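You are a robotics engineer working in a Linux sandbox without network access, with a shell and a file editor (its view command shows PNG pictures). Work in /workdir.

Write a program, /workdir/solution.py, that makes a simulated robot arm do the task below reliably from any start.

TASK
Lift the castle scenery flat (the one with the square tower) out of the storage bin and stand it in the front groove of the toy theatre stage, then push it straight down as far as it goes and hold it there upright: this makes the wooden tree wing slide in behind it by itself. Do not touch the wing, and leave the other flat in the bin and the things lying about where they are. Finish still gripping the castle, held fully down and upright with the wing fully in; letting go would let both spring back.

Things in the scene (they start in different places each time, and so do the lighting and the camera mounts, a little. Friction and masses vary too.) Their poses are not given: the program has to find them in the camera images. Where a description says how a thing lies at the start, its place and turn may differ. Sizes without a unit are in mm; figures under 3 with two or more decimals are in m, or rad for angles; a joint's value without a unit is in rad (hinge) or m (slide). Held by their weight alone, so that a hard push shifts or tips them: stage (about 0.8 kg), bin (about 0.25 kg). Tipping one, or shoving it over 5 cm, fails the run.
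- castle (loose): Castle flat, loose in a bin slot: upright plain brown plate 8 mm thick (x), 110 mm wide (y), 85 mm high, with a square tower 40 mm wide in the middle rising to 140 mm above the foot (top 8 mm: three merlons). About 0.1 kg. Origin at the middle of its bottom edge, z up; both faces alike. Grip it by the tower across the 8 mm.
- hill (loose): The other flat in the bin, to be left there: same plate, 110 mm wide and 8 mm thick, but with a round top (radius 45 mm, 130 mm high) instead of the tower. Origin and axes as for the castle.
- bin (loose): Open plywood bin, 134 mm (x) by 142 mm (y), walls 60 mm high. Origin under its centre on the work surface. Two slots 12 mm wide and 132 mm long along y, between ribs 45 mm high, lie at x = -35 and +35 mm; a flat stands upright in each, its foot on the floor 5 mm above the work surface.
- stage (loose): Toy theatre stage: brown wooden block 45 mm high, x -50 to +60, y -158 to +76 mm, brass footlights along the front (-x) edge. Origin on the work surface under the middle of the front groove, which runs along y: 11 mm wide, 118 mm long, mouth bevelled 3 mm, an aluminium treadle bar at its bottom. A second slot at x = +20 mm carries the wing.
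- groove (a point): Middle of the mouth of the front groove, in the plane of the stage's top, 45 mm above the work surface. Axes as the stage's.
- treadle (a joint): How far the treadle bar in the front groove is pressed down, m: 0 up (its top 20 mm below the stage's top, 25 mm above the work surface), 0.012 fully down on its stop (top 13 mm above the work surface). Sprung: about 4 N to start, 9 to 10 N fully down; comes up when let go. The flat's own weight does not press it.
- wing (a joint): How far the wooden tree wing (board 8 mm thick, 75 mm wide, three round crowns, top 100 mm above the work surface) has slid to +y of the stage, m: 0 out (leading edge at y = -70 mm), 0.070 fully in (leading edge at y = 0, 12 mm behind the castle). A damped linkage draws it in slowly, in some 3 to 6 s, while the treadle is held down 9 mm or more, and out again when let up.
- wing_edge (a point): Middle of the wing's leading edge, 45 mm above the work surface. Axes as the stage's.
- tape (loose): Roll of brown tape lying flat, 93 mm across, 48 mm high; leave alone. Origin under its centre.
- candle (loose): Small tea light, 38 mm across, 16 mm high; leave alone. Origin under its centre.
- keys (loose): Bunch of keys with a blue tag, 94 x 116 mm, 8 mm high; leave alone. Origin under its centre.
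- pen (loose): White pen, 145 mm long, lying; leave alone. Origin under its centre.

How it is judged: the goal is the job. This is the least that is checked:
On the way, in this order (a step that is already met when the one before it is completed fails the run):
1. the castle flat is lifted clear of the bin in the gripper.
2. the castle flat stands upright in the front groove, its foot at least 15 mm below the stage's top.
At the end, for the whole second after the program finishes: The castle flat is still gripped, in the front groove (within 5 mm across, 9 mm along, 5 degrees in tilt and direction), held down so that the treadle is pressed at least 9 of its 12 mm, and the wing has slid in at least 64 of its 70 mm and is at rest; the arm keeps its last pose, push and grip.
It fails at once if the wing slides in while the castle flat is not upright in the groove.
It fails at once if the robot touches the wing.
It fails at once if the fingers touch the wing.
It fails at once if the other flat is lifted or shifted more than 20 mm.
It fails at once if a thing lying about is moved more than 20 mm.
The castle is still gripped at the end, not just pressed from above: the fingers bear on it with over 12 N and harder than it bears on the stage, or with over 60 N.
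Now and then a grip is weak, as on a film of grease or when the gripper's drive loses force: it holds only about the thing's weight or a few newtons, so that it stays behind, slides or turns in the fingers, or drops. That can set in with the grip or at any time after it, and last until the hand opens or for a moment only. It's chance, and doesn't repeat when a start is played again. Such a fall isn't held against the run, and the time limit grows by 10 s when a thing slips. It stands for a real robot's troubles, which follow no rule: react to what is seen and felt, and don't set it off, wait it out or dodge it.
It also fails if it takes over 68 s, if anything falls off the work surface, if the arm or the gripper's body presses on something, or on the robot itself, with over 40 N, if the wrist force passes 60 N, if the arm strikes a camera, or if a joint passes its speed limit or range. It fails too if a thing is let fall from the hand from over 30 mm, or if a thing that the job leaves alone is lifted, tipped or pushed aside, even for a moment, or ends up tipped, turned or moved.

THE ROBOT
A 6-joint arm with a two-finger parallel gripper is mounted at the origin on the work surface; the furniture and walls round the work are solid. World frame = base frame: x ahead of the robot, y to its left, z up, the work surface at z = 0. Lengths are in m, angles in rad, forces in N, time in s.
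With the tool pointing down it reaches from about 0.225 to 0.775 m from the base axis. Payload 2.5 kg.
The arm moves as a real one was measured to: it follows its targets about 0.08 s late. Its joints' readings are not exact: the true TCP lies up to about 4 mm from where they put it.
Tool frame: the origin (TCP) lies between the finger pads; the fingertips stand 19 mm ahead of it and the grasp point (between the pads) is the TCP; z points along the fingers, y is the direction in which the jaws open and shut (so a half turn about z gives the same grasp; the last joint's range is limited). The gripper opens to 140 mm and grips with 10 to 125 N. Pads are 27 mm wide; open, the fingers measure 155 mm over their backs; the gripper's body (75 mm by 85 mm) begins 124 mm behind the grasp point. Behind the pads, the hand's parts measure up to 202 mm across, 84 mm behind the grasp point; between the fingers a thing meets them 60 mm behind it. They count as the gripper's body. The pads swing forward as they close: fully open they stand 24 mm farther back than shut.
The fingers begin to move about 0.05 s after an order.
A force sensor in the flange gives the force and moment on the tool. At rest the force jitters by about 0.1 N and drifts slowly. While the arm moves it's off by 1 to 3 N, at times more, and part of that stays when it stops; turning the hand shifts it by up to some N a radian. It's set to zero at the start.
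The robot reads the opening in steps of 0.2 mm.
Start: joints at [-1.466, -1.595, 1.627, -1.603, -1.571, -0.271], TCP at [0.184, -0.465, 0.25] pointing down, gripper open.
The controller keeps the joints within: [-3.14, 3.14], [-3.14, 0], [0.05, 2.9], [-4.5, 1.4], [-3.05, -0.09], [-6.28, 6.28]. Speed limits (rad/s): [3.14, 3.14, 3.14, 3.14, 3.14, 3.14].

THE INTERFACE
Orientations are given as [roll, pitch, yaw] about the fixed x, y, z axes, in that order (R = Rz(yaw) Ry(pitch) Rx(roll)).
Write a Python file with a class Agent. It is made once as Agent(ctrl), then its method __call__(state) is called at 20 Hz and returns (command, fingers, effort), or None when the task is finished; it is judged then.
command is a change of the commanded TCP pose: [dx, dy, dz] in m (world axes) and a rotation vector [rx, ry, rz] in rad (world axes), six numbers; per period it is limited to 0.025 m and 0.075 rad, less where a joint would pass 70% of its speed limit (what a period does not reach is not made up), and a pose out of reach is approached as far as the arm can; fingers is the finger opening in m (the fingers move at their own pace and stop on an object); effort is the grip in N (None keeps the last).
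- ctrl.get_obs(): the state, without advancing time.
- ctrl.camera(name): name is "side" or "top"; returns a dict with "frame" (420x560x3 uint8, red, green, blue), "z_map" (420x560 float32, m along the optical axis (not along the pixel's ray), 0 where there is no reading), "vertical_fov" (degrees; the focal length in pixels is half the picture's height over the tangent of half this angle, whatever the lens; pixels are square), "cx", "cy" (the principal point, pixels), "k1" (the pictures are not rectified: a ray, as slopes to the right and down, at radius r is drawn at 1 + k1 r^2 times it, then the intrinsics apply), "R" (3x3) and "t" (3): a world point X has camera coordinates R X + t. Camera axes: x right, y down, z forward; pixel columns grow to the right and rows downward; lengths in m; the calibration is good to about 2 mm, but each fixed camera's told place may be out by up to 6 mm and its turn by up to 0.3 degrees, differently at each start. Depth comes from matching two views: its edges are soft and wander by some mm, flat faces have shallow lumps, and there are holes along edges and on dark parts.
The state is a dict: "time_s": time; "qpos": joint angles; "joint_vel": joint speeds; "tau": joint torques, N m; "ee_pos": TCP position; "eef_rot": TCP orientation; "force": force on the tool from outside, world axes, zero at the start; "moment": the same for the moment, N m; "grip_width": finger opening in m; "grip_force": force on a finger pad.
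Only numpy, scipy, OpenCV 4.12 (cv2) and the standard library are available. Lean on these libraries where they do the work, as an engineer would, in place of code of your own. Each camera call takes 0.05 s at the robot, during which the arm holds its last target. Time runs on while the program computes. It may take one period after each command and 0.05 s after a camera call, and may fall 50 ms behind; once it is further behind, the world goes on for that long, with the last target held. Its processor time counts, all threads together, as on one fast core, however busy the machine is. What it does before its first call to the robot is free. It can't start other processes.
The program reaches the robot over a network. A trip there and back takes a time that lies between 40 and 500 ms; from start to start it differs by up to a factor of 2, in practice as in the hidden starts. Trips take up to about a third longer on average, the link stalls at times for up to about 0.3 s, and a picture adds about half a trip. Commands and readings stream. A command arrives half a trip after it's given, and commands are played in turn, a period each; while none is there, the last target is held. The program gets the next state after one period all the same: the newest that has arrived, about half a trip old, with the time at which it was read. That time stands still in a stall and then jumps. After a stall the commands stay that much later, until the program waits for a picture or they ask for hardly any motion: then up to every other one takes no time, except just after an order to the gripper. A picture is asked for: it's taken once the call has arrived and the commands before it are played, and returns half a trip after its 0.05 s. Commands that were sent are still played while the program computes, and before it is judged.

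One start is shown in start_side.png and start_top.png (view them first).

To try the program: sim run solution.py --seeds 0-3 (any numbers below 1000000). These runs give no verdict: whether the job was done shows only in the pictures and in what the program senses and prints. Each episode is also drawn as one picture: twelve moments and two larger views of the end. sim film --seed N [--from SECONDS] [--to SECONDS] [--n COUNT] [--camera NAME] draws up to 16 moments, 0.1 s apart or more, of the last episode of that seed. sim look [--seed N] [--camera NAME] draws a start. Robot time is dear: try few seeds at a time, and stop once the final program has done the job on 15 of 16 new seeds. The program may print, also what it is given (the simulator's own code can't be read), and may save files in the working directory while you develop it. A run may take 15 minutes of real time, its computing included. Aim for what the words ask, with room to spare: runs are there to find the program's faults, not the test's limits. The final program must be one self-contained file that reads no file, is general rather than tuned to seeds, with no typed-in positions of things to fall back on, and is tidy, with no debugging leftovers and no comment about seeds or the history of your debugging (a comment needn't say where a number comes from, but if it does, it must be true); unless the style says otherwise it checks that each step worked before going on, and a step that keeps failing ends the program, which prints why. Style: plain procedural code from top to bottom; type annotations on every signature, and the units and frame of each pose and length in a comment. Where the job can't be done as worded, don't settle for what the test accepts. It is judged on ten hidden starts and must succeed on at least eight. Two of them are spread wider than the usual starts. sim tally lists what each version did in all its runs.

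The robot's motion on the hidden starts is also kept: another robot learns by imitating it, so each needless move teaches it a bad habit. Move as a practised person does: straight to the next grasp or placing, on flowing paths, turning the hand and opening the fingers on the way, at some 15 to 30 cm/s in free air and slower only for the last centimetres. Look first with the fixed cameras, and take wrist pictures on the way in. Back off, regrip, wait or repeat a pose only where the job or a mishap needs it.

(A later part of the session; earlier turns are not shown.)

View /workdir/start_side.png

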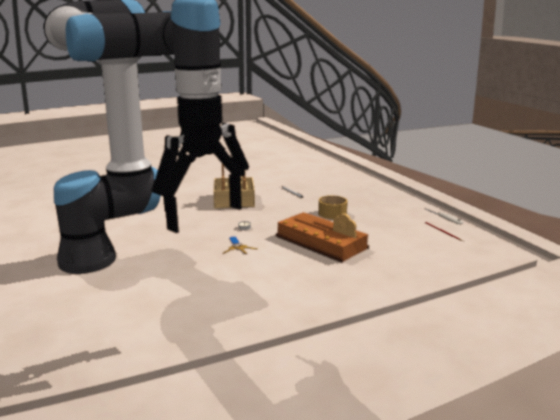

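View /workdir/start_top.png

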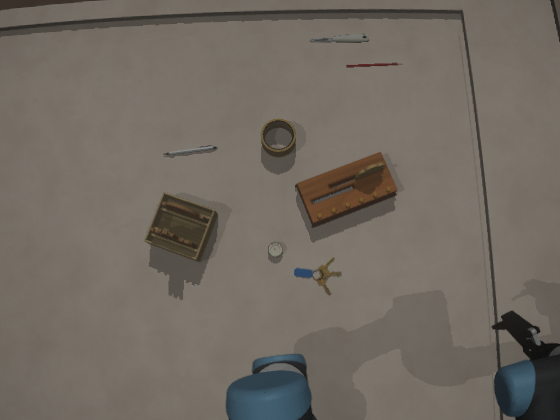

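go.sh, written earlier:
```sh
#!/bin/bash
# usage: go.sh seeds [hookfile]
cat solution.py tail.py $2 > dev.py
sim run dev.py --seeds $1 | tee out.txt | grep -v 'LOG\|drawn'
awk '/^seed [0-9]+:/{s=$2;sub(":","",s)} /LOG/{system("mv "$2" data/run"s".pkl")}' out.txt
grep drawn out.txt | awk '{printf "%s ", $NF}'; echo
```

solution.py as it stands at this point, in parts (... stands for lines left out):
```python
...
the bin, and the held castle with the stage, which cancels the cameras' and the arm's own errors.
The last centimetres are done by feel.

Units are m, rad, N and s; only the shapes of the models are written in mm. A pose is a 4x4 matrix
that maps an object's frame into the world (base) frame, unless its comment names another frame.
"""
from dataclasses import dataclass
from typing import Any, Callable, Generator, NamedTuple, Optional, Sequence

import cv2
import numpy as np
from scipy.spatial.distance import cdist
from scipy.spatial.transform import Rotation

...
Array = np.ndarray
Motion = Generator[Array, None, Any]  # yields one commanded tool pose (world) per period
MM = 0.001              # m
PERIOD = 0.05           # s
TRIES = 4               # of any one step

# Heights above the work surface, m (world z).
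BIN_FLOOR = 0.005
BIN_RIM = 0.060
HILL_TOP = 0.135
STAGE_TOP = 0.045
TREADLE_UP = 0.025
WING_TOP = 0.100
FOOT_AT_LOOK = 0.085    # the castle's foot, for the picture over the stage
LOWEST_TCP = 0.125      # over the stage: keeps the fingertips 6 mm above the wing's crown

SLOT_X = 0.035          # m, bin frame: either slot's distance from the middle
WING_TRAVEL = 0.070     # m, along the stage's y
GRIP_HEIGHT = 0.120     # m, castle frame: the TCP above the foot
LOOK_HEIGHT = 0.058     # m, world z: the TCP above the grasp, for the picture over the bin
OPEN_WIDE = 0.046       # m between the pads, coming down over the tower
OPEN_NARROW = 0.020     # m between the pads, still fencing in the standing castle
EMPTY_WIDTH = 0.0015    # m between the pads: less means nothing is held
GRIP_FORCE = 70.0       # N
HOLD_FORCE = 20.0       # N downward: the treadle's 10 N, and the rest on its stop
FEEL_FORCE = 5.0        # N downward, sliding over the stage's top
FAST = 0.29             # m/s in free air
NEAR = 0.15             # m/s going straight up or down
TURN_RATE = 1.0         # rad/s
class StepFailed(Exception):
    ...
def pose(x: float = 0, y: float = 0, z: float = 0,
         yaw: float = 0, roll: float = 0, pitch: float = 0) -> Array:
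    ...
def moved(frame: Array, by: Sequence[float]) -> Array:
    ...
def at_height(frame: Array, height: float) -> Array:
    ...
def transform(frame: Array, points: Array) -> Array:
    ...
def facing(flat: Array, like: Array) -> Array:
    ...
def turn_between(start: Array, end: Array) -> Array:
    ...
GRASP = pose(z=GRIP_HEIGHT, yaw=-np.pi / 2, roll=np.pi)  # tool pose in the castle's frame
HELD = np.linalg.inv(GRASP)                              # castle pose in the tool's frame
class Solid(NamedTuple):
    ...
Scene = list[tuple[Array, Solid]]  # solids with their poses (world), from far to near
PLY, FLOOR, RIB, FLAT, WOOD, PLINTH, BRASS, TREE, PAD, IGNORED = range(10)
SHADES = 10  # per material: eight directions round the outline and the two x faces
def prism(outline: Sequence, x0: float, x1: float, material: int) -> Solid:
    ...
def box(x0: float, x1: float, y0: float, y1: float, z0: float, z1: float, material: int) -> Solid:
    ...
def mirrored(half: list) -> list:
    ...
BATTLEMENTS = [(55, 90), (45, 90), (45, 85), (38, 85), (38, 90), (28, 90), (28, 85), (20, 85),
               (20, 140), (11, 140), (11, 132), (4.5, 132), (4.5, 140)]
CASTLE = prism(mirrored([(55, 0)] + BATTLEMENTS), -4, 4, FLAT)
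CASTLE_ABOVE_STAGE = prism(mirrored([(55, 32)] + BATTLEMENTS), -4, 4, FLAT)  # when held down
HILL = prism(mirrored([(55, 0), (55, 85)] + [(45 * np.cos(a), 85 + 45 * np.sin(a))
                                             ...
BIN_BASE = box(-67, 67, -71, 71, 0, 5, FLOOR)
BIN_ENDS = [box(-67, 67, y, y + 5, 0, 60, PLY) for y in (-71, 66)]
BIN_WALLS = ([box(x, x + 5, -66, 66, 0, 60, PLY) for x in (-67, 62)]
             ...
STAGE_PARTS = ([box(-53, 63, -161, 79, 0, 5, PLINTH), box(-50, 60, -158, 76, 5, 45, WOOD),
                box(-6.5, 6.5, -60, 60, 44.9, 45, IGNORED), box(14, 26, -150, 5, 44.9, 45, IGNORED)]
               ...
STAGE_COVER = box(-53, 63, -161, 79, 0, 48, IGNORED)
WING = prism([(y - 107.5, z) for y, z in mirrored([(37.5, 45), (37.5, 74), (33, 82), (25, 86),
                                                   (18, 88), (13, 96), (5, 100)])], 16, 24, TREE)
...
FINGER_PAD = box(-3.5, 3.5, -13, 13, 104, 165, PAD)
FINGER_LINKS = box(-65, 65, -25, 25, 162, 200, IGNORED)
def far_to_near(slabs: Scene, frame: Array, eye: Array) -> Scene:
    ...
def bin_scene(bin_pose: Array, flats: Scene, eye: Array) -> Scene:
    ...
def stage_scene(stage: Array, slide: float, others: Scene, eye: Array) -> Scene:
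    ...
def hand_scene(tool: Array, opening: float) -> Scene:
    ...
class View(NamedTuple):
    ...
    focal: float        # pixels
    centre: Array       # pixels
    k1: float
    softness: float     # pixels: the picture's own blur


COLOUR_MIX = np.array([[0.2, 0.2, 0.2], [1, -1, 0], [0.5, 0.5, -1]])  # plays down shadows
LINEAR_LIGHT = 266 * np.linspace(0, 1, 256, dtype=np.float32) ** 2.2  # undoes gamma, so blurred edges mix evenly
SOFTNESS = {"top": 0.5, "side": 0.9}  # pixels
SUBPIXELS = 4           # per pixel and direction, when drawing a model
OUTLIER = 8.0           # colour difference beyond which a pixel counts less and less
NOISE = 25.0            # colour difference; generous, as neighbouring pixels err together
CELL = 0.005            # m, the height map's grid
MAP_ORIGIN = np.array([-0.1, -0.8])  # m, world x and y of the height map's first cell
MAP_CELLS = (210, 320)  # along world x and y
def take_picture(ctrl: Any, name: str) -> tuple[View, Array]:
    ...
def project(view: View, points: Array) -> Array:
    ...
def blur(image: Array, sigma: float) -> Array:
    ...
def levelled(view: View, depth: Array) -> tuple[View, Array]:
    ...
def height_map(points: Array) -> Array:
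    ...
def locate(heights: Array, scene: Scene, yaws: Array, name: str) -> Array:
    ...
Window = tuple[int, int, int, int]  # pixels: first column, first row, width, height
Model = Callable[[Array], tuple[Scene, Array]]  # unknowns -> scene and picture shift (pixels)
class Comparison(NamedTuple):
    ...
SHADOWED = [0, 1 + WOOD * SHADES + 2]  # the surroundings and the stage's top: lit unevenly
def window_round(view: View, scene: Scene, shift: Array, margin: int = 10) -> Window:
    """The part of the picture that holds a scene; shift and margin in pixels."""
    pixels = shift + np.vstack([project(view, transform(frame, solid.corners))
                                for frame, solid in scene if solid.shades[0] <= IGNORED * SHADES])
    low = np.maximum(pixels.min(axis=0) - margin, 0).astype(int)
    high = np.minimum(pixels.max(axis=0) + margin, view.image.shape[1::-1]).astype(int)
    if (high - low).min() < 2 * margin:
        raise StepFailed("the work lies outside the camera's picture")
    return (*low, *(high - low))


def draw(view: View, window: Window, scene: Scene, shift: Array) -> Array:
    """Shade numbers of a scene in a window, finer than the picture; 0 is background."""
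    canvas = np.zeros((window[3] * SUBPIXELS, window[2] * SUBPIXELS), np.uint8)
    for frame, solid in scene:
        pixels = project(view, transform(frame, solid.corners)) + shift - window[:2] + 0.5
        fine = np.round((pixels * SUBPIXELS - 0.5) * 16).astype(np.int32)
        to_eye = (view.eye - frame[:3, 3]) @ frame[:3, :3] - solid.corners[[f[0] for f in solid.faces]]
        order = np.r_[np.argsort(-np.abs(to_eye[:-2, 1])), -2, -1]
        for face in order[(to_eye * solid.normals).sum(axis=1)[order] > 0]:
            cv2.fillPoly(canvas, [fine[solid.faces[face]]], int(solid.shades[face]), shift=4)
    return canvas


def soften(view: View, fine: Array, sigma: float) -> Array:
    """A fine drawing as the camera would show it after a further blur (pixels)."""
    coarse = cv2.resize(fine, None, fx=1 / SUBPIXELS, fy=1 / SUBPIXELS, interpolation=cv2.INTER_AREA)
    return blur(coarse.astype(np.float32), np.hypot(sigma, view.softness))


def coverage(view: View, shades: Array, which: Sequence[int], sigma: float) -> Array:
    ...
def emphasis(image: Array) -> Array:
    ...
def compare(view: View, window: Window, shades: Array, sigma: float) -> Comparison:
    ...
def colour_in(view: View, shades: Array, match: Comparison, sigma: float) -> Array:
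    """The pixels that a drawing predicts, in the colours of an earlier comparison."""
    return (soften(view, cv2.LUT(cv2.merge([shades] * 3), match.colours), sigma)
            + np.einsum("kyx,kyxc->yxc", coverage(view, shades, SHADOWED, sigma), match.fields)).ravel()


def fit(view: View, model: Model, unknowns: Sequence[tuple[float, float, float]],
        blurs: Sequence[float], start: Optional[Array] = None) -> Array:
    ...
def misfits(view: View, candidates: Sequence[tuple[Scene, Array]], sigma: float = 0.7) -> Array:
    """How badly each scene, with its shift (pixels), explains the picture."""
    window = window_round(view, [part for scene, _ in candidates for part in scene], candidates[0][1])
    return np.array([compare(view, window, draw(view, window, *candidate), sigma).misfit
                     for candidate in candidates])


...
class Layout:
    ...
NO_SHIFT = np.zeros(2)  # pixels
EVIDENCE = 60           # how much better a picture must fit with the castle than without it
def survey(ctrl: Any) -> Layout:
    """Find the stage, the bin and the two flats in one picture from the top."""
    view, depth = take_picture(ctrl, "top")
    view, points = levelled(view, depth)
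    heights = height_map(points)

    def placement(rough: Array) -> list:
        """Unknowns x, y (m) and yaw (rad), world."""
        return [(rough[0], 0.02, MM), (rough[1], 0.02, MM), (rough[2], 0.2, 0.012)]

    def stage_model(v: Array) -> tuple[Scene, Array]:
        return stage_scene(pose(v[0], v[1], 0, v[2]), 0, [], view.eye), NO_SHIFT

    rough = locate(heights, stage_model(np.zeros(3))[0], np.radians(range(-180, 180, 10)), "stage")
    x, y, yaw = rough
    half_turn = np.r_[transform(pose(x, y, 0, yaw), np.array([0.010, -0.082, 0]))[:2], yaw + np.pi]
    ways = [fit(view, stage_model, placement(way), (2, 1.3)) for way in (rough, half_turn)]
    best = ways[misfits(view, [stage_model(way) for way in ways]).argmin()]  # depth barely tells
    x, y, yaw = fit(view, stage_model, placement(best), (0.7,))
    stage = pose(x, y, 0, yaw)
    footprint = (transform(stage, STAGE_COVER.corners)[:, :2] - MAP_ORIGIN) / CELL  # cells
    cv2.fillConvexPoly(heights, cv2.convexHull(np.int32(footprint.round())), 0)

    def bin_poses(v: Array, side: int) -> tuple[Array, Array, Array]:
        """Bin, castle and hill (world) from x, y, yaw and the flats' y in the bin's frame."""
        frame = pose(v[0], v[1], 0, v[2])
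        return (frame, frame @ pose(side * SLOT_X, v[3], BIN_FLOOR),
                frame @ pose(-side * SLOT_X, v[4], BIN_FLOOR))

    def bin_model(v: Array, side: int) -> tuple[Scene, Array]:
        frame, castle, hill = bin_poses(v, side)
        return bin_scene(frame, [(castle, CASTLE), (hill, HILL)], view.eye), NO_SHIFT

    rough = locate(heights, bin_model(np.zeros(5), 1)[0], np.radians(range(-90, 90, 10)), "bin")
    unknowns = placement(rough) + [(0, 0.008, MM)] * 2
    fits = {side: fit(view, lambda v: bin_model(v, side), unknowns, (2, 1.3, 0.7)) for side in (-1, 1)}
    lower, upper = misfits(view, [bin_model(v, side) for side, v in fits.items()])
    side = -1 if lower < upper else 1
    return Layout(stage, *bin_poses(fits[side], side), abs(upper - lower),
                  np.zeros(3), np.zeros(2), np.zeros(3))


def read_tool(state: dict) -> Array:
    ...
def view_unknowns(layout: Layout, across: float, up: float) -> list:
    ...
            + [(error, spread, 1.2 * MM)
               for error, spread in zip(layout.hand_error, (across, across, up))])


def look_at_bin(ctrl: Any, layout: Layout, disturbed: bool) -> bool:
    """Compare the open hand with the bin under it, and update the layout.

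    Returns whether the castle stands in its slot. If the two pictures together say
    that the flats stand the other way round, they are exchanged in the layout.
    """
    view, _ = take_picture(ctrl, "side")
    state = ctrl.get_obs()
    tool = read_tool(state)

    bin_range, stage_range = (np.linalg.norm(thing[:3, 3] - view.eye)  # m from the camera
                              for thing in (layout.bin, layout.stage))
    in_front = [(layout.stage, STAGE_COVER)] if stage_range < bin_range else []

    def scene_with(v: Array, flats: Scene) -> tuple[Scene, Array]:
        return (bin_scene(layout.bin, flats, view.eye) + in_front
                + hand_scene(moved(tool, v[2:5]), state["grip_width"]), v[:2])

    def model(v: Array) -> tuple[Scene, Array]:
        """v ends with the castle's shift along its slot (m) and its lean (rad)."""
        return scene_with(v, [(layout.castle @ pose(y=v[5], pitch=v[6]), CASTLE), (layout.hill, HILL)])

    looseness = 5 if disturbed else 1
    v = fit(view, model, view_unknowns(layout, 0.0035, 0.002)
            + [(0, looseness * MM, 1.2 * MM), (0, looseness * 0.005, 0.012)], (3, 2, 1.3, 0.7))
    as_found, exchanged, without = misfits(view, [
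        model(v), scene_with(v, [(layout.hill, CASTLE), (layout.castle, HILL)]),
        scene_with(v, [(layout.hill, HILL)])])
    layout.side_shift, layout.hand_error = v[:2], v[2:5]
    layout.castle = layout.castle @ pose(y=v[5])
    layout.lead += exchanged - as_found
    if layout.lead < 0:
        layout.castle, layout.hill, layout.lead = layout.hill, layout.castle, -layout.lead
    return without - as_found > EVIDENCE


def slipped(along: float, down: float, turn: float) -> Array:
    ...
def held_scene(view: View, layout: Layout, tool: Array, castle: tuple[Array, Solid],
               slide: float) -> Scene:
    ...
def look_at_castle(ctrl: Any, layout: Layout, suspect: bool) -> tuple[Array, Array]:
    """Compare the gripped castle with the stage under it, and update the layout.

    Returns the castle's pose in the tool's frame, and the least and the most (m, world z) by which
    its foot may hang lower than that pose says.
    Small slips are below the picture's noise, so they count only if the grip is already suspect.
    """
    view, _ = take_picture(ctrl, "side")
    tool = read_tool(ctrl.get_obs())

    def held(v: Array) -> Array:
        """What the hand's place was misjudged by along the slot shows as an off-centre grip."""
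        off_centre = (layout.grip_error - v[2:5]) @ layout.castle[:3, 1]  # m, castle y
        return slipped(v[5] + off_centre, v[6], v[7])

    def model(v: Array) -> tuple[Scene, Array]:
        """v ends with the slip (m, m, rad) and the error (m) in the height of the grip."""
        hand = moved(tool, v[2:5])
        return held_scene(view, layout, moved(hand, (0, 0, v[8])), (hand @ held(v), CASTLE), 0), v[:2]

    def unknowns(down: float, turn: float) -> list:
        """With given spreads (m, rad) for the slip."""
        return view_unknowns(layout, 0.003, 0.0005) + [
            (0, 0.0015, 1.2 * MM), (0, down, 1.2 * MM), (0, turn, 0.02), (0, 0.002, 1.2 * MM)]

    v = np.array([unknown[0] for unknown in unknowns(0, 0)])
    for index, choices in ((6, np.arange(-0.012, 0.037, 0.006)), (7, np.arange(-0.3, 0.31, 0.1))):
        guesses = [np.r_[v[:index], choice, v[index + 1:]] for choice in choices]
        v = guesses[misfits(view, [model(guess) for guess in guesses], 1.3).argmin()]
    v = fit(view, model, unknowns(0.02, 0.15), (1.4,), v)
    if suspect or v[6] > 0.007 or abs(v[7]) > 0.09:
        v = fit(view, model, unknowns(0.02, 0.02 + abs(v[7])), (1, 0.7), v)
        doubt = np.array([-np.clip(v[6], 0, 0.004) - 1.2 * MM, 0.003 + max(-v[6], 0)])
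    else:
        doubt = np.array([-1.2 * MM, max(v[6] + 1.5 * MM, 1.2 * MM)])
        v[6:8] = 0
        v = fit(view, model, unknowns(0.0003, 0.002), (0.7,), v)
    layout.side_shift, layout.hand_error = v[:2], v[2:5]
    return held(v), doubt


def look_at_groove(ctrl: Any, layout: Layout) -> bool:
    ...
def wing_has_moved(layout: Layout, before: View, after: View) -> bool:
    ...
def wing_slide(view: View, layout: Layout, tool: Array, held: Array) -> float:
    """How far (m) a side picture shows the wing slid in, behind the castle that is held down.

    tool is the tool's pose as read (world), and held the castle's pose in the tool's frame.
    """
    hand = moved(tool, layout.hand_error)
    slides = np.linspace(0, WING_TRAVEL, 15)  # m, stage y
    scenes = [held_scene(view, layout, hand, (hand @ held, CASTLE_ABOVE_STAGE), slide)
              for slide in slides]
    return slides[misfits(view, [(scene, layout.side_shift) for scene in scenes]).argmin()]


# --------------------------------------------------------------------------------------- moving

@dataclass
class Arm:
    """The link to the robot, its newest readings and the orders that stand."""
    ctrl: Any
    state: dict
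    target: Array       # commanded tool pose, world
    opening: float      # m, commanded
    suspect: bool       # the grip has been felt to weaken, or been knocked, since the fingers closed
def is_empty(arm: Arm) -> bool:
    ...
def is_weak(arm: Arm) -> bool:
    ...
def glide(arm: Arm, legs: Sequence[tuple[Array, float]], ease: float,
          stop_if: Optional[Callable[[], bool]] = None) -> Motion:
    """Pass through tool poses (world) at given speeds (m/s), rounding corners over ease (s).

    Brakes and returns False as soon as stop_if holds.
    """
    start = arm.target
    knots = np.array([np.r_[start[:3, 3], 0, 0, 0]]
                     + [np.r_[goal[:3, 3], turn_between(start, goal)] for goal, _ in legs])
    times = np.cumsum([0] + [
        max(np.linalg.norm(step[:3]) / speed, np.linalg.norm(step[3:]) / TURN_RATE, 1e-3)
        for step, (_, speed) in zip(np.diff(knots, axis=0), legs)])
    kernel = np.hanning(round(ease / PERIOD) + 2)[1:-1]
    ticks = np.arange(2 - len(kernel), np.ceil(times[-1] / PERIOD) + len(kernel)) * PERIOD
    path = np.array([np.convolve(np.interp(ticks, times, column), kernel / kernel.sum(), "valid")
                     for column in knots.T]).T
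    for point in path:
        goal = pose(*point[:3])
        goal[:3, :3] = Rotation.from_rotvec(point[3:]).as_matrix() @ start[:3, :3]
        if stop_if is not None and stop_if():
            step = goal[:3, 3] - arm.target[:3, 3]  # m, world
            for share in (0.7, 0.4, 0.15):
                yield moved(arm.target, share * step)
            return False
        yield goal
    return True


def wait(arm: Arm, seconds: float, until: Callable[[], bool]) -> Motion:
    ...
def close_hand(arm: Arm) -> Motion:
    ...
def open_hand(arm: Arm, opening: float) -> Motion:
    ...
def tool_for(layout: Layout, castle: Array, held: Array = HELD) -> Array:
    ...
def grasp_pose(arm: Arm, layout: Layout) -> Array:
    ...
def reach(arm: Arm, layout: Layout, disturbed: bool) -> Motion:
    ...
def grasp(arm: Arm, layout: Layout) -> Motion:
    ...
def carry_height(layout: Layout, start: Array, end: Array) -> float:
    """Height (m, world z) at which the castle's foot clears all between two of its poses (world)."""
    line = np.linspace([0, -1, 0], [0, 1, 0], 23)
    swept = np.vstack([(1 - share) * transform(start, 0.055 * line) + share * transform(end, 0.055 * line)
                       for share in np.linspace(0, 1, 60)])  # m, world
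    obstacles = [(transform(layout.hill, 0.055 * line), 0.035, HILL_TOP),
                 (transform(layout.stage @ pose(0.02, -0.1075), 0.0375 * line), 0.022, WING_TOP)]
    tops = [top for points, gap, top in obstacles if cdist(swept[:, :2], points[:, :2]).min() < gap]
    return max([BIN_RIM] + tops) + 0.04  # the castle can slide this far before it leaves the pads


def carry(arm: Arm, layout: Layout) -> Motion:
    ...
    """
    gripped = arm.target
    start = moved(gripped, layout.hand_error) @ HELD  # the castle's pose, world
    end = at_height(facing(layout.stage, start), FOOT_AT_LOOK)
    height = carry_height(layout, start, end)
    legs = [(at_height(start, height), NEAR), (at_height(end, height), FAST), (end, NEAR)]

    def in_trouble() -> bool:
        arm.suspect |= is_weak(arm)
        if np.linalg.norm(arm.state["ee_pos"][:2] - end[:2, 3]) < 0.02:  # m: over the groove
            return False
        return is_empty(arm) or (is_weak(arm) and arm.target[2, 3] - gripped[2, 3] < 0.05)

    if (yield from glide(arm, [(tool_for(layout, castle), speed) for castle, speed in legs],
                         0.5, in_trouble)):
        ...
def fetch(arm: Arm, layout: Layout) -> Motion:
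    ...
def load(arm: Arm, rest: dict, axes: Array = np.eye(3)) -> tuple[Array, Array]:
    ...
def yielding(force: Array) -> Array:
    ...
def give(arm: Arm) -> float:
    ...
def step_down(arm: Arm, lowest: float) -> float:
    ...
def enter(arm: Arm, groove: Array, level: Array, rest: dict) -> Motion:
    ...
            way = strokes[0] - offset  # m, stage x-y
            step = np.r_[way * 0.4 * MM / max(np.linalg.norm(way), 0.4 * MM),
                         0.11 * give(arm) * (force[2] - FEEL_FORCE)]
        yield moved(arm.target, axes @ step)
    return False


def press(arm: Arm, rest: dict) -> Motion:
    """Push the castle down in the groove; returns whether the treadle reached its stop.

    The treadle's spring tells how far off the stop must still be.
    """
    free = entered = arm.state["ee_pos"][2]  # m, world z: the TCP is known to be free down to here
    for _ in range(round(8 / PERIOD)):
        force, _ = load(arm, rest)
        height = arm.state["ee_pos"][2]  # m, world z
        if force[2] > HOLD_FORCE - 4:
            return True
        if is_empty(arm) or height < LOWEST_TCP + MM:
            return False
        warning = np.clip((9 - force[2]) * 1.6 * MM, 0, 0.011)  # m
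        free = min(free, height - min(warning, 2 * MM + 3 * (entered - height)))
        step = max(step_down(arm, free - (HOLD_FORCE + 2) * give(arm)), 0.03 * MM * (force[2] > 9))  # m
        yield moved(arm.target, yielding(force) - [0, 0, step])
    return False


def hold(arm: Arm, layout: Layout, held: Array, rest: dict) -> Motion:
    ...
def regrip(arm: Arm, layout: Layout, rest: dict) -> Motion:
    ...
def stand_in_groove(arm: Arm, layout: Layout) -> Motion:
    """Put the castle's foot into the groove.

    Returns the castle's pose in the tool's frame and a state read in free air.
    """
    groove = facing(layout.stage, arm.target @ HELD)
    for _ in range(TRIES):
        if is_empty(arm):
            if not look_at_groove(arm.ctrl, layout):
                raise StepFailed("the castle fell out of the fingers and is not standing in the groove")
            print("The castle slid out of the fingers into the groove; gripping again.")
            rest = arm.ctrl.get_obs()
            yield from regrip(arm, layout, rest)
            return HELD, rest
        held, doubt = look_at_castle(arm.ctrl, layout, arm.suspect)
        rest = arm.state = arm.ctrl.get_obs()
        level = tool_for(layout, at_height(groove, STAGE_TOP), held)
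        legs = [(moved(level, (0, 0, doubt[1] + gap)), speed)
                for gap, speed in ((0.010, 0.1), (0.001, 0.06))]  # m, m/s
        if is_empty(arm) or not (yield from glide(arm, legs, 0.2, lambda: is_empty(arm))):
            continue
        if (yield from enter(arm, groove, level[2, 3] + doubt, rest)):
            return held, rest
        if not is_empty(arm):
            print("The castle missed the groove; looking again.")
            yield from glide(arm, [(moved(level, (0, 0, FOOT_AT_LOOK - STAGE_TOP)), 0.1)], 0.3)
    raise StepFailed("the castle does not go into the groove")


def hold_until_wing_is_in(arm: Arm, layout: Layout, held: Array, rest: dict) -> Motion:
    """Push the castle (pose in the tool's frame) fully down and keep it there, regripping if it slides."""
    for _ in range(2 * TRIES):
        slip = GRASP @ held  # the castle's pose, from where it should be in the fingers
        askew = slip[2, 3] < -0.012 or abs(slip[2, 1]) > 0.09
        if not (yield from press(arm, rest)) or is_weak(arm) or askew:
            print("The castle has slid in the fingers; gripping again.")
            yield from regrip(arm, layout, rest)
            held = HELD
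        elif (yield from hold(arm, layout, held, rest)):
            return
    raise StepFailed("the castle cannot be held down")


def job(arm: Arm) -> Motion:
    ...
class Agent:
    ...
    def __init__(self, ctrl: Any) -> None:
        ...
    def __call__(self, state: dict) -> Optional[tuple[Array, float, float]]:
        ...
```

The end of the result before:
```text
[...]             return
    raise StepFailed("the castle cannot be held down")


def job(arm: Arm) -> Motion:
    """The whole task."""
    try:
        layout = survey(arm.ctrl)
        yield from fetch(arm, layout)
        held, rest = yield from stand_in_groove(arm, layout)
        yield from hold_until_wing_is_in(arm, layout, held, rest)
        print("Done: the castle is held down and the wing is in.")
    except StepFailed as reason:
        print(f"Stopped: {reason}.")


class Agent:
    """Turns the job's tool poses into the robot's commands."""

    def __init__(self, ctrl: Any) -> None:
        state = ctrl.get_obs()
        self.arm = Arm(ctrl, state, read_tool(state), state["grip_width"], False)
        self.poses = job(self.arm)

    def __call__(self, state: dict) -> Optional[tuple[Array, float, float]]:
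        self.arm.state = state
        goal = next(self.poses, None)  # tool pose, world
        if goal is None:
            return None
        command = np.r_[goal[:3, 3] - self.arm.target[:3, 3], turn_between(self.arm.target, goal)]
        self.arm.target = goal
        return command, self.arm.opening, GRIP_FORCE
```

```bash
cd /workdir; python3 - <<'E'
s=open('solution.py').read()
def rep(a,b):
    global s
    assert s.count(a)==1,a
    s=s.replace(a,b)
def between(a,b,new):
    global s
    i=s.index(a);j=s.index(b,i);s=s[:i]+new+s[j:]
rep("TREADLE_UP = 0.025\n","TREADLE_UP = 0.025\nTREADLE_DOWN = 0.013\n")
between("def press(","def hold(",'''def press(arm: Arm, stop: float, rest: dict) -> Motion:
    """Push the castle down in the groove; returns whether the treadle reached its stop.

    stop is the TCP height (m, world z, as read) expected there. In case the castle has slid down
    in the fingers, the treadle's spring also tells how far off the stop must still be.
    """
    free = entered = arm.state["ee_pos"][2]  # m, world z: the TCP is known to be free down to here
    for _ in range(round(8 / PERIOD)):
        force, _ = load(arm, rest)
        height = arm.state["ee_pos"][2]  # m, world z
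        if force[2] > HOLD_FORCE - 4:
            return True
        if is_empty(arm) or height < LOWEST_TCP + MM:
            return False
        ahead = min(np.clip((9 - force[2]) * 1.6 * MM, 0, 0.010),  # m
                    2 * MM + 3 * (entered - height), max(height - stop, 0))
        free = min(free, height - ahead)
        step = step_down(arm, free - (HOLD_FORCE + 2) * give(arm))  # m
        if force[2] > 9:
            step = max(step, 0.03 * MM)
        yield moved(arm.target, yielding(force) - [0, 0, step])
    return False


''')
rep('''    """Push the castle (pose in the tool's frame) fully down and keep it there, regripping if it slides."""
''','''    """Push the castle fully down and keep it there, gripping it again if it has slid.

    held is the castle's pose in the tool's frame, and rest a state read in free air.
    """
    down = at_height(facing(layout.stage, arm.target @ HELD), TREADLE_DOWN)  # castle pose, world
''')
rep("        if not (yield from press(arm, rest)) or is_weak(arm) or askew:","        stop = tool_for(layout, down, held)[2, 3]  # m, world z\n        if not (yield from press(arm, stop, rest)) or is_weak(arm) or askew:")
rep("""LINEAR_LIGHT = 266 * np.linspace(0, 1, 256, dtype=np.float32) ** 2.2  # undoes gamma, so blurred edges mix evenly
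""","""LINEAR_LIGHT = 266 * np.linspace(0, 1, 256, dtype=np.float32) ** 2.2  # edges blur evenly in it
""")
rep("""    pixels = shift + np.vstack([project(view, transform(frame, solid.corners))
                                for frame, solid in scene if solid.shades[0] <= IGNORED * SHADES])""","""    pixels = shift + np.vstack([project(view, transform(frame, solid.corners))
                                for frame, solid in scene if solid.shades[0] <= IGNORED * SHADES])""")
rep("""        to_eye = (view.eye - frame[:3, 3]) @ frame[:3, :3] - solid.corners[[f[0] for f in solid.faces]]
""","""        eye = (view.eye - frame[:3, 3]) @ frame[:3, :3]  # m, object frame
        to_eye = eye - solid.corners[[face[0] for face in solid.faces]]
""")
rep("""    coarse = cv2.resize(fine, None, fx=1 / SUBPIXELS, fy=1 / SUBPIXELS, interpolation=cv2.INTER_AREA)
""","""    scale = 1 / SUBPIXELS
    coarse = cv2.resize(fine, None, fx=scale, fy=scale, interpolation=cv2.INTER_AREA)
""")
rep("""    return (soften(view, cv2.LUT(cv2.merge([shades] * 3), match.colours), sigma)
            + np.einsum("kyx,kyxc->yxc", coverage(view, shades, SHADOWED, sigma), match.fields)).ravel()""","""    even = soften(view, cv2.LUT(cv2.merge([shades] * 3), match.colours), sigma)
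    shadowed = np.einsum("kyx,kyxc->yxc", coverage(view, shades, SHADOWED, sigma), match.fields)
    return (even + shadowed).ravel()""")
rep("""    window = window_round(view, [part for scene, _ in candidates for part in scene], candidates[0][1])""","""    everything = [part for scene, _ in candidates for part in scene]
    window = window_round(view, everything, candidates[0][1])""")
rep("""    fits = {side: fit(view, lambda v: bin_model(v, side), unknowns, (2, 1.3, 0.7)) for side in (-1, 1)}""","""    fits = {side: fit(view, partial(bin_model, side=side), unknowns, (2, 1.3, 0.7))
            for side in (-1, 1)}  # the castle in the -x or the +x slot""")
rep("from typing import","from functools import partial\nfrom typing import")
rep("""        return scene_with(v, [(layout.castle @ pose(y=v[5], pitch=v[6]), CASTLE), (layout.hill, HILL)])""","""        castle = layout.castle @ pose(y=v[5], pitch=v[6])  # world
        return scene_with(v, [(castle, CASTLE), (layout.hill, HILL)])""")
rep("""        hand = moved(tool, v[2:5])
        return held_scene(view, layout, moved(hand, (0, 0, v[8])), (hand @ held(v), CASTLE), 0), v[:2]""","""        hand = moved(tool, v[2:5])  # world
        pads = moved(hand, (0, 0, v[8]))
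        return held_scene(view, layout, pads, (hand @ held(v), CASTLE), 0), v[:2]""")
rep("# the grip has been felt to weaken, or been knocked, since the fingers closed","# since the fingers closed, the grip has weakened or been knocked")
rep("""Height (m, world z) at which the castle's foot clears all between two of its poses (world).""","""Height (m, world z) at which the castle's foot can pass between two poses (world).""")
rep("""    swept = np.vstack([(1 - share) * transform(start, 0.055 * line) + share * transform(end, 0.055 * line)
                       for share in np.linspace(0, 1, 60)])  # m, world
    obstacles = [""","""    swept = np.vstack(np.linspace(transform(start, 0.055 * line),
                                  transform(end, 0.055 * line), 60))  # m, world
    # Each: points along it (m, world), the least gap to them (m) and its top (m, world z).
    obstacles = [""")
rep("the castle fell out of the fingers and is not standing in the groove","the castle fell and is not standing in the groove")
rep("""    x, y, yaw = rough
    half_turn = np.r_[transform(pose(x, y, 0, yaw), np.array([0.010, -0.082, 0]))[:2], yaw + np.pi]
""","""    x, y, yaw = rough
    opposite = np.array([0.010, -0.082, 0])  # m, stage frame: the origin mirrored in the block
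    half_turn = np.r_[transform(pose(x, y, 0, yaw), opposite)[:2], yaw + np.pi]
""")
rep("""    best = ways[misfits(view, [stage_model(way) for way in ways]).argmin()]  # depth barely tells""","""    best = ways[misfits(view, [stage_model(way) for way in ways]).argmin()]""")
rep("""        return stage_scene(pose(v[0], v[1], 0, v[2]), 0, [], view.eye), NO_SHIFT""",'''        """v is the stage's x, y (m) and yaw (rad), world."""
        return stage_scene(pose(v[0], v[1], 0, v[2]), 0, [], view.eye), NO_SHIFT''')
rep("from x, y, yaw and the flats' y in the bin's frame.","from x, y (m), yaw and the flats' y (m, bin frame).")
rep("""        frame, castle, hill = bin_poses(v, side)
""",'''        """v is as for bin_poses."""
        frame, castle, hill = bin_poses(v, side)
''')
rep("""    tool = read_tool(state)

    bin_range""","""    tool = read_tool(state)
    bin_range""")
rep("""flats: Scene) -> tuple[Scene, Array]:
        return (bin_scene""",'''flats: Scene) -> tuple[Scene, Array]:
        """v begins with the picture's shift (pixels) and the hand's error (m, world)."""
        return (bin_scene''')
rep("""    Returns whether the castle stands in its slot. If the two pictures together say
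    that the flats stand the other way round, they are exchanged in the layout.""","""    Returns whether the castle stands in its slot. If the pictures so far say that the flats stand
    the other way round, they are exchanged in the layout.""")
rep("""    its foot may hang lower than that pose says.
    Small slips are below the picture's noise, so they count only if the grip is already suspect.""","""    its foot may hang lower than that pose says. Small slips are below the picture's noise, so they
    count only if the grip is already suspect.""")
rep('''    def in_trouble() -> bool:
''','''    def in_trouble() -> bool:
        """Whether to break off; also notes a grip that weakens."""
''')
rep("""    start = arm.target
    knots""","""    start = arm.target  # world; the knots are places (m) and turns from it (rad), world
    knots""")
rep("LOOK_HEIGHT = 0.058     # m, world z","LOOK_HEIGHT = 0.058     # m, along world z")
rep("EMPTY_WIDTH = 0.0015    #","EMPTY_WIDTH = 0.0015    #")
open('solution.py','w').write(s)
E
awk 'length>100{print FNR": "length}' solution.py; sed -n 1,62p solution.py; ./go.sh 100-105 | grep -v "look_at_bin\|grasp True\|printed"
```

```text
697: 101
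823: 101
"""Stand the castle flat in the toy theatre's front groove and hold it down until the wing is in.

The top camera finds the bin, the flats and the stage. The side camera then compares the hand with
the bin, and the held castle with the stage, which cancels the cameras' and the arm's own errors.
The last centimetres are done by feel.

Units are m, rad, N and s; only the shapes of the models are written in mm. A pose is a 4x4 matrix
that maps an object's frame into the world (base) frame, unless its comment names another frame.
"""
from dataclasses import dataclass
from functools import partial
from typing import Any, Callable, Generator, NamedTuple, Optional, Sequence

import cv2
import numpy as np
from scipy.spatial.distance import cdist
from scipy.spatial.transform import Rotation

cv2.setNumThreads(1)

Array = np.ndarray
Motion = Generator[Array, None, Any]  # yields one commanded tool pose (world) per period

MM = 0.001              # m
PERIOD = 0.05           # s
TRIES = 4               # of any one step

# Heights above the work surface, m (world z).
BIN_FLOOR = 0.005
BIN_RIM = 0.060
HILL_TOP = 0.135
STAGE_TOP = 0.045
TREADLE_UP = 0.025
TREADLE_DOWN = 0.013
WING_TOP = 0.100
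FOOT_AT_LOOK = 0.085    # the castle's foot, for the picture over the stage
LOWEST_TCP = 0.125      # over the stage: keeps the fingertips 6 mm above the wing's crown

SLOT_X = 0.035          # m, bin frame: either slot's distance from the middle
WING_TRAVEL = 0.070     # m, along the stage's y
GRIP_HEIGHT = 0.120     # m, castle frame: the TCP above the foot
LOOK_HEIGHT = 0.058     # m, along world z: the TCP above the grasp, for the picture over the bin
OPEN_WIDE = 0.046       # m between the pads, coming down over the tower
OPEN_NARROW = 0.020     # m between the pads, still fencing in the standing castle
EMPTY_WIDTH = 0.0015    # m between the pads: less means nothing is held
GRIP_FORCE = 70.0       # N
HOLD_FORCE = 20.0       # N downward: the treadle's 10 N, and the rest on its stop
FEEL_FORCE = 5.0        # N downward, sliding over the stage's top
FAST = 0.29             # m/s in free air
NEAR = 0.15             # m/s going straight up or down
TURN_RATE = 1.0         # rad/s


class StepFailed(Exception):
    """A step cannot be completed; the message says why."""


# ---------------------------------------------------------------------------------------- poses

def pose(x: float = 0, y: float = 0, z: float = 0,
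         yaw: float = 0, roll: float = 0, pitch: float = 0) -> Array:
    """Pose from a place (m) and fixed-axis angles (rad), both in the parent frame."""
seed 100: ran (16.81 s, 0.82 s of it while the program computed)
  peaks (forces smoothed over 0.04 s; joint_speed as a share of its limit): {'wrist_N': 18.09, 'joint_speed': 0.26}
    0.17 survey bin [581.6 205.4] 7 stage [ 670.0 -127.0] -18 lead 405 err [0.0 0.0 0.0] shift [0.0 0.0] cpu 0.32
    8.21 carry True Fmax [2.7 2.6 2.6] F [-2.1 -0.5 -1.1] M [-15.5  -1.0   1.3] z 208.0 w 5.5 g 68 gmin 68 d [ 157.6 -304.2   79.9]
    8.48 look_at_castle doubt [-1.2  2.3] foot [ 2.3 -0.0] roll -0.0 lead 1422 err [ 1.2 -3.6  0.9] shift [-1.8  2.1] cpu 0.14
    10.10 enter True Fmax [2.7 1.1 1.5] F [-2.7  0.5 -1.2] M [-1.1  1.8  1.4] z 161.7 w 5.5 g 68 gmin 68 d [-0.0 -0.0 -5.3]
    11.59 press True Fmax [ 4.4  1.7 12.8] F [-4.3  1.8 15.7] M [ 40.0 116.7   1.5] z 132.0 w 5.5 g 70 gmin 68 d [ -0.0   0.0 -28.7]
       wing 70 [9.3 1.4 1.7]
    15.45 hold True Fmax [ 5.5  2.2 18.1] F [-4.2  1.2 16.7] M [25.6 82.4  1.6] z 132.0 w 5.5 g 70 gmin 70 d [-0.6  0.1 -0.0]
    Done: the castle is held down and the wing is in.
seed 101: ran (16.71 s, 0.8 s of it while the program computed)
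  peaks (forces smoothed over 0.04 s; joint_speed as a share of its limit): {'wrist_N': 18.17, 'joint_speed': 0.31}
    0.22 survey bin [581.0 153.1] -18 stage [660.5 -80.5] 4 lead 335 err [0.0 0.0 0.0] shift [0.0 0.0] cpu 0.31
    7.74 carry True Fmax [3.4 2.6 2.3] F [ 1.2 -0.0 -1.6] M [-18.5  -0.7   3.6] z 207.2 w 5.5 g 68 gmin 68 d [  34.0 -221.4   79.9]
    8.00 look_at_castle doubt [-1.2  4.0] foot [-4.5 -0.0] roll -0.0 lead 576 err [0.3 4.8 0.9] shift [0.3 0.7] cpu 0.16
    10.21 enter True Fmax [1.3 1.3 1.9] F [ 1.0  0.5 -0.7] M [-4.7  1.4  5.0] z 161.9 w 5.5 g 68 gmin 68 d [ 0.0 -0.0 -7.0]
    11.47 press True Fmax [ 2.0  1.4 12.9] F [-2.6  2.4 17.9] M [ 55.7 136.2   1.1] z 132.0 w 5.8 g 70 gmin 68 d [ -0.1  -0.0 -28.8]
       wing 70 [24.5  1.5  1.7]
    15.33 hold True Fmax [ 2.8  2.4 18.3] F [-0.4  1.4 16.7] M [21.8 58.0  2.0] z 131.9 w 5.5 g 70 gmin 70 d [-0.9  0.2 -0.1]
    Done: the castle is held down and the wing is in.
seed 102: ran (16.72 s, 0.92 s of it while the program computed)
  peaks (forces smoothed over 0.04 s; joint_speed as a share of its limit): {'wrist_N': 19.93, 'joint_speed': 0.29}
    0.14 survey bin [464.6 210.6] 18 stage [ 440.2 -266.1] -8 lead 263 err [0.0 0.0 0.0] shift [0.0 0.0] cpu 0.33
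    8.20 carry True Fmax [1.9 5.8 3.5] F [ 1.3 -0.6 -0.3] M [-25.6  -0.9  -0.2] z 214.3 w 5.8 g 68 gmin 68 d [  74.3 -457.2   79.9]
    8.60 look_at_castle doubt [-1.2  1.2] foot [-0.6  0.1] roll -0.0 lead 941 err [5.8 3.7 2.4] shift [0.2 4.4] cpu 0.18
    10.20 enter True Fmax [0.5 1.4 2.0] F [-0.1  0.9 -0.8] M [-0.8 -0.0 -0.3] z 160.3 w 5.8 g 68 gmin 68 d [ 0.0 -0.0 -3.9]
    11.70 press True Fmax [ 1.7  2.6 13.7] F [-1.9  2.7 15.5] M [95.4 81.4 -0.7] z 130.7 w 5.8 g 70 gmin 68 d [ -0.1   0.1 -28.5]
       wing 70 [8.8 1.6 1.5]
    15.38 hold True Fmax [ 2.4  3.4 20.0] F [-1.0  1.1 17.5] M [38.7 44.5 -1.1] z 130.7 w 5.8 g 70 gmin 70 d [-0.6  0.5 -0.0]
    Done: the castle is held down and the wing is in.
seed 103: ran (16.73 s, 0.98 s of it while the program computed)
  peaks (forces smoothed over 0.04 s; joint_speed as a share of its limit): {'wrist_N': 17.44, 'joint_speed': 0.23}
    0.17 survey bin [605.3 100.9] 18 stage [ 441.1 -274.9] 14 lead 436 err [0.0 0.0 0.0] shift [0.0 0.0] cpu 0.33
    8.09 carry True Fmax [1.4 2.0 2.5] F [-1.5 -2.4 -1.1] M [-25.7  10.8  -0.2] z 212.8 w 5.8 g 68 gmin 68 d [-217.4 -321.2   79.9]
    8.49 look_at_castle doubt [-1.2  1.2] foot [-0.3  0.2] roll -0.0 lead 1334 err [3.4 3.0 3.2] shift [-3.4 -1.8] cpu 0.21
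    10.25 enter True Fmax [0.8 0.9 2.9] F [-0.9 -0.4 -1.1] M [-2.7  2.1 -0.4] z 159.3 w 5.8 g 68 gmin 68 d [ 0.0 -0.0 -4.0]
    11.55 press True Fmax [ 2.1  1.6 10.0] F [-2.6  1.5 16.6] M [97.3 94.0 -2.1] z 129.9 w 5.8 g 70 gmin 68 d [ -0.0   0.1 -28.0]
       wing 70 [30.3  1.7  1.5]
    15.38 hold True Fmax [ 3.3  2.7 17.3] F [-1.8  0.2 15.5] M [51.2 55.1  0.1] z 129.9 w 5.8 g 70 gmin 70 d [-0.4  0.6 -0.1]
    Done: the castle is held down and the wing is in.
seed 104: ran (15.53 s, 0.8 s of it while the program computed)
  peaks (forces smoothed over 0.04 s; joint_speed as a share of its limit): {'wrist_N': 17.77, 'joint_speed': 0.33}
    0.13 survey bin [567.7 212.9] -23 stage [669.9 -66.2] -15 lead 193 err [0.0 0.0 0.0] shift [0.0 0.0] cpu 0.31
    7.72 carry True Fmax [2.2 2.5 7.4] F [-0.3 -1.8 -1.4] M [-12.2  -3.7   1.9] z 207.1 w 5.5 g 68 gmin 57 d [ 135.5 -240.4   79.9]
    7.93 look_at_castle doubt [-1.2  1.2] foot [-1.5  0.0] roll 0.0 lead 285 err [ 0.0 -0.2  0.7] shift [-0.5  1.7] cpu 0.14
    9.32 enter True Fmax [1.2 1.5 1.6] F [-0.5 -1.1 -0.3] M [-0.5  0.3  2.3] z 162.1 w 5.5 g 68 gmin 68 d [ 0.0  0.0 -3.8]
    10.55 press True Fmax [ 2.4  1.6 14.6] F [-2.9 -0.3 15.4] M [ 36.3 111.4   1.1] z 132.4 w 5.5 g 70 gmin 68 d [ -0.0  -0.0 -28.8]
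       wing 70 [12.6  1.6  1.5]
    14.19 hold True Fmax [ 3.7  0.4 18.1] F [-1.8 -0.1 15.8] M [21.0 56.8  1.4] z 132.3 w 5.5 g 70 gmin 70 d [-0.8  0.0 -0.0]
    Done: the castle is held down and the wing is in.
seed 105: ran (17.37 s, 0.78 s of it while the program computed)
  peaks (forces smoothed over 0.04 s; joint_speed as a share of its limit): {'wrist_N': 23.14, 'joint_speed': 0.28}
    0.15 survey bin [531.4 175.3] 12 stage [667.1 -83.9] 0 lead 375 err [0.0 0.0 0.0] shift [0.0 0.0] cpu 0.29
    8.66 carry True Fmax [3.7 2.4 3.7] F [ 1.5 -1.2 -1.3] M [0.5 3.2 9.1] z 208.9 w 5.5 g 68 gmin 68 d [ 169.1 -251.4   79.9]
    8.93 look_at_castle doubt [-1.2  1.2] foot [-1.4 -0.0] roll -0.0 lead 1300 err [3.3 4.9 1.7] shift [2.0 2.2] cpu 0.15
    10.43 enter True Fmax [2.3 1.4 1.6] F [ 1.8 -0.5 -1.1] M [-0.8  3.5  9.7] z 161.0 w 5.5 g 68 gmin 68 d [ 0.0 -0.0 -4.4]
    12.12 press True Fmax [ 2.4  1.0 10.0] F [-1.2  1.1 16.9] M [ 62.0 137.0   7.4] z 131.8 w 5.8 g 70 gmin 68 d [ -0.1   0.0 -28.6]
       wing 70 [21.1  1.4  1.4]
    16.00 hold True Fmax [ 2.9  1.8 22.5] F [ 0.0  0.0 19.6] M [20.2 78.2  8.1] z 131.6 w 5.8 g 71 gmin 70 d [-1.1  0.6 -0.0]
    Done: the castle is held down and the wing is in.
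6 run
/workdir/pics/film_38_100.png /workdir/pics/film_38_101.png /workdir/pics/film_38_102.png /workdir/pics/film_38_103.png /workdir/pics/film_38_104.png /workdir/pics/film_38_105.png
```

View /workdir/pics/film_38_103.png

```bash
cd /workdir; sed -n '697p;823p' solution.py; sim tally
```

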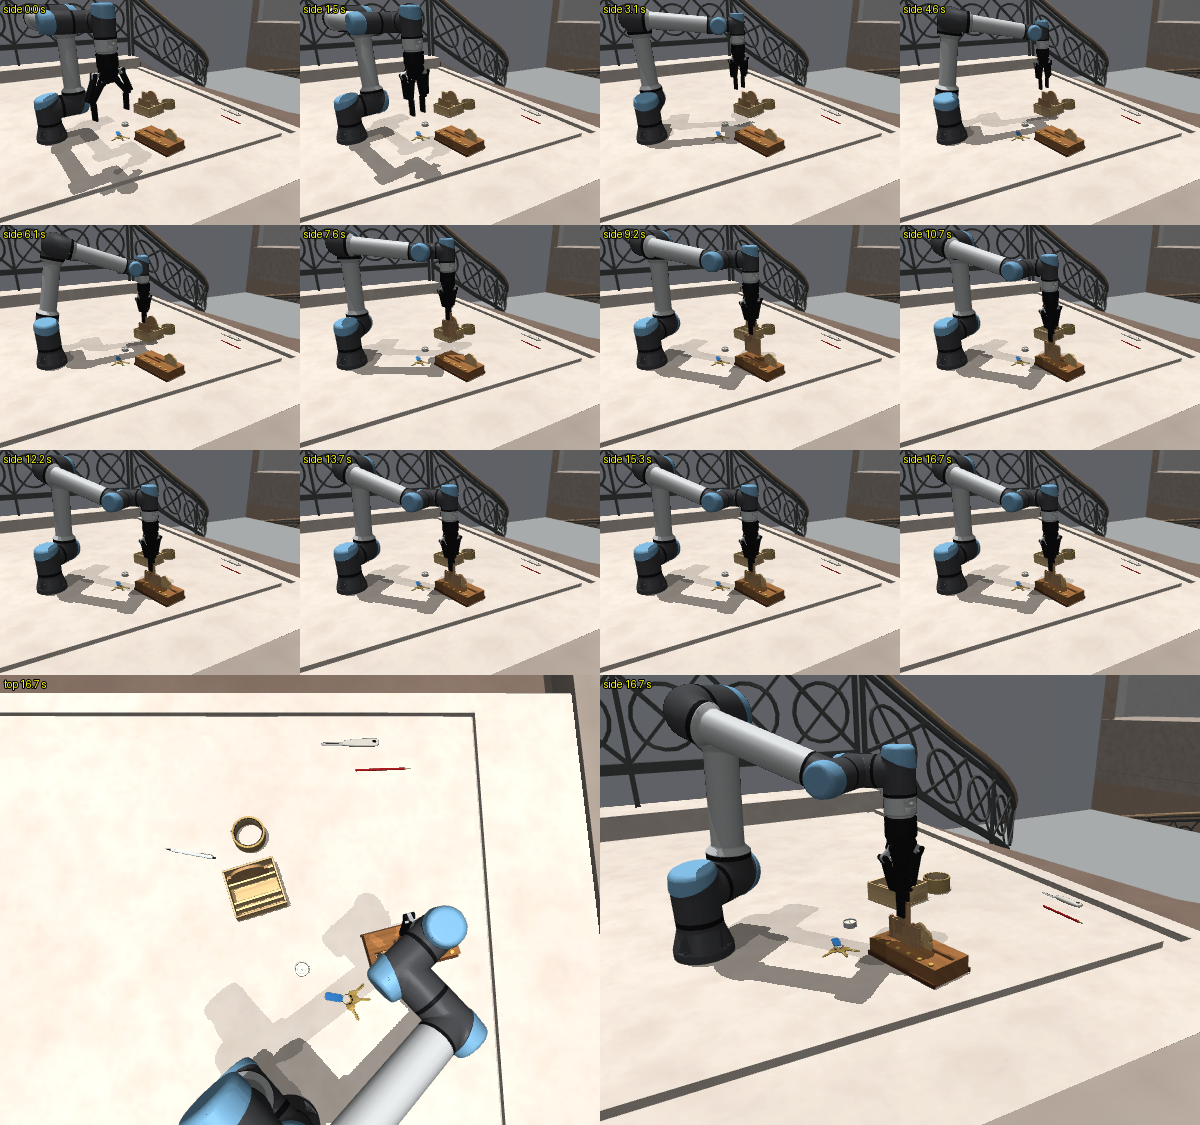

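```text
    """Tool command (world) that goes with a castle pose (world) and its pose in the tool's frame."""
    middle, swing = np.zeros(2), 0.004  # m, stage x-y from the origin: the strokes' middle and reach
versions 1-2: 15 runs
version 3, dev.py: 4 runs, on seeds 0-3; peak wrist force 26 N, highest fall 0 mm, largest shift of a thing to be left alone 0 mm
version 4, dev.py: 1 runs, on seeds 9; peak wrist force 4 N, highest fall 0 mm, largest shift of a thing to be left alone 1 mm
version 5, dev.py: 1 runs, on seeds 9; peak wrist force 19 N, highest fall 0 mm, largest shift of a thing to be left alone 1 mm
version 6, dev.py: 1 runs, on seeds 5; peak wrist force 9 N, highest fall 0 mm, largest shift of a thing to be left alone 0 mm
version 7, dev.py: 4 runs, on seeds 4,8,10,12; peak wrist force 30 N, highest fall 0 mm, largest shift of a thing to be left alone 0 mm
version 8, dev.py: 1 runs, on seeds 13; peak wrist force 20 N, highest fall 0 mm, largest shift of a thing to be left alone 0 mm
version 9, dev.py: 1 runs, on seeds 14; peak wrist force 20 N, highest fall 7 mm, largest shift of a thing to be left alone 0 mm
version 10, dev.py: 1 runs, on seeds 15; peak wrist force 29 N, highest fall 17 mm, largest shift of a thing to be left alone 0 mm
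version 11, dev.py: 1 runs, on seeds 16; peak wrist force 32 N, highest fall 0 mm, largest shift of a thing to be left alone 0 mm
version 12, dev.py: 1 runs, on seeds 17; peak wrist force 18 N, highest fall 15 mm, largest shift of a thing to be left alone 0 mm
version 13, dev.py: 1 runs, on seeds 18; peak wrist force 41 N, highest fall 12 mm, largest shift of a thing to be left alone 0 mm
version 14, dev.py: 6 runs, on seeds 100-105; peak wrist force 23 N, highest fall 0 mm, largest shift of a thing to be left alone 2 mm
The program as it stands hasn't run.
```

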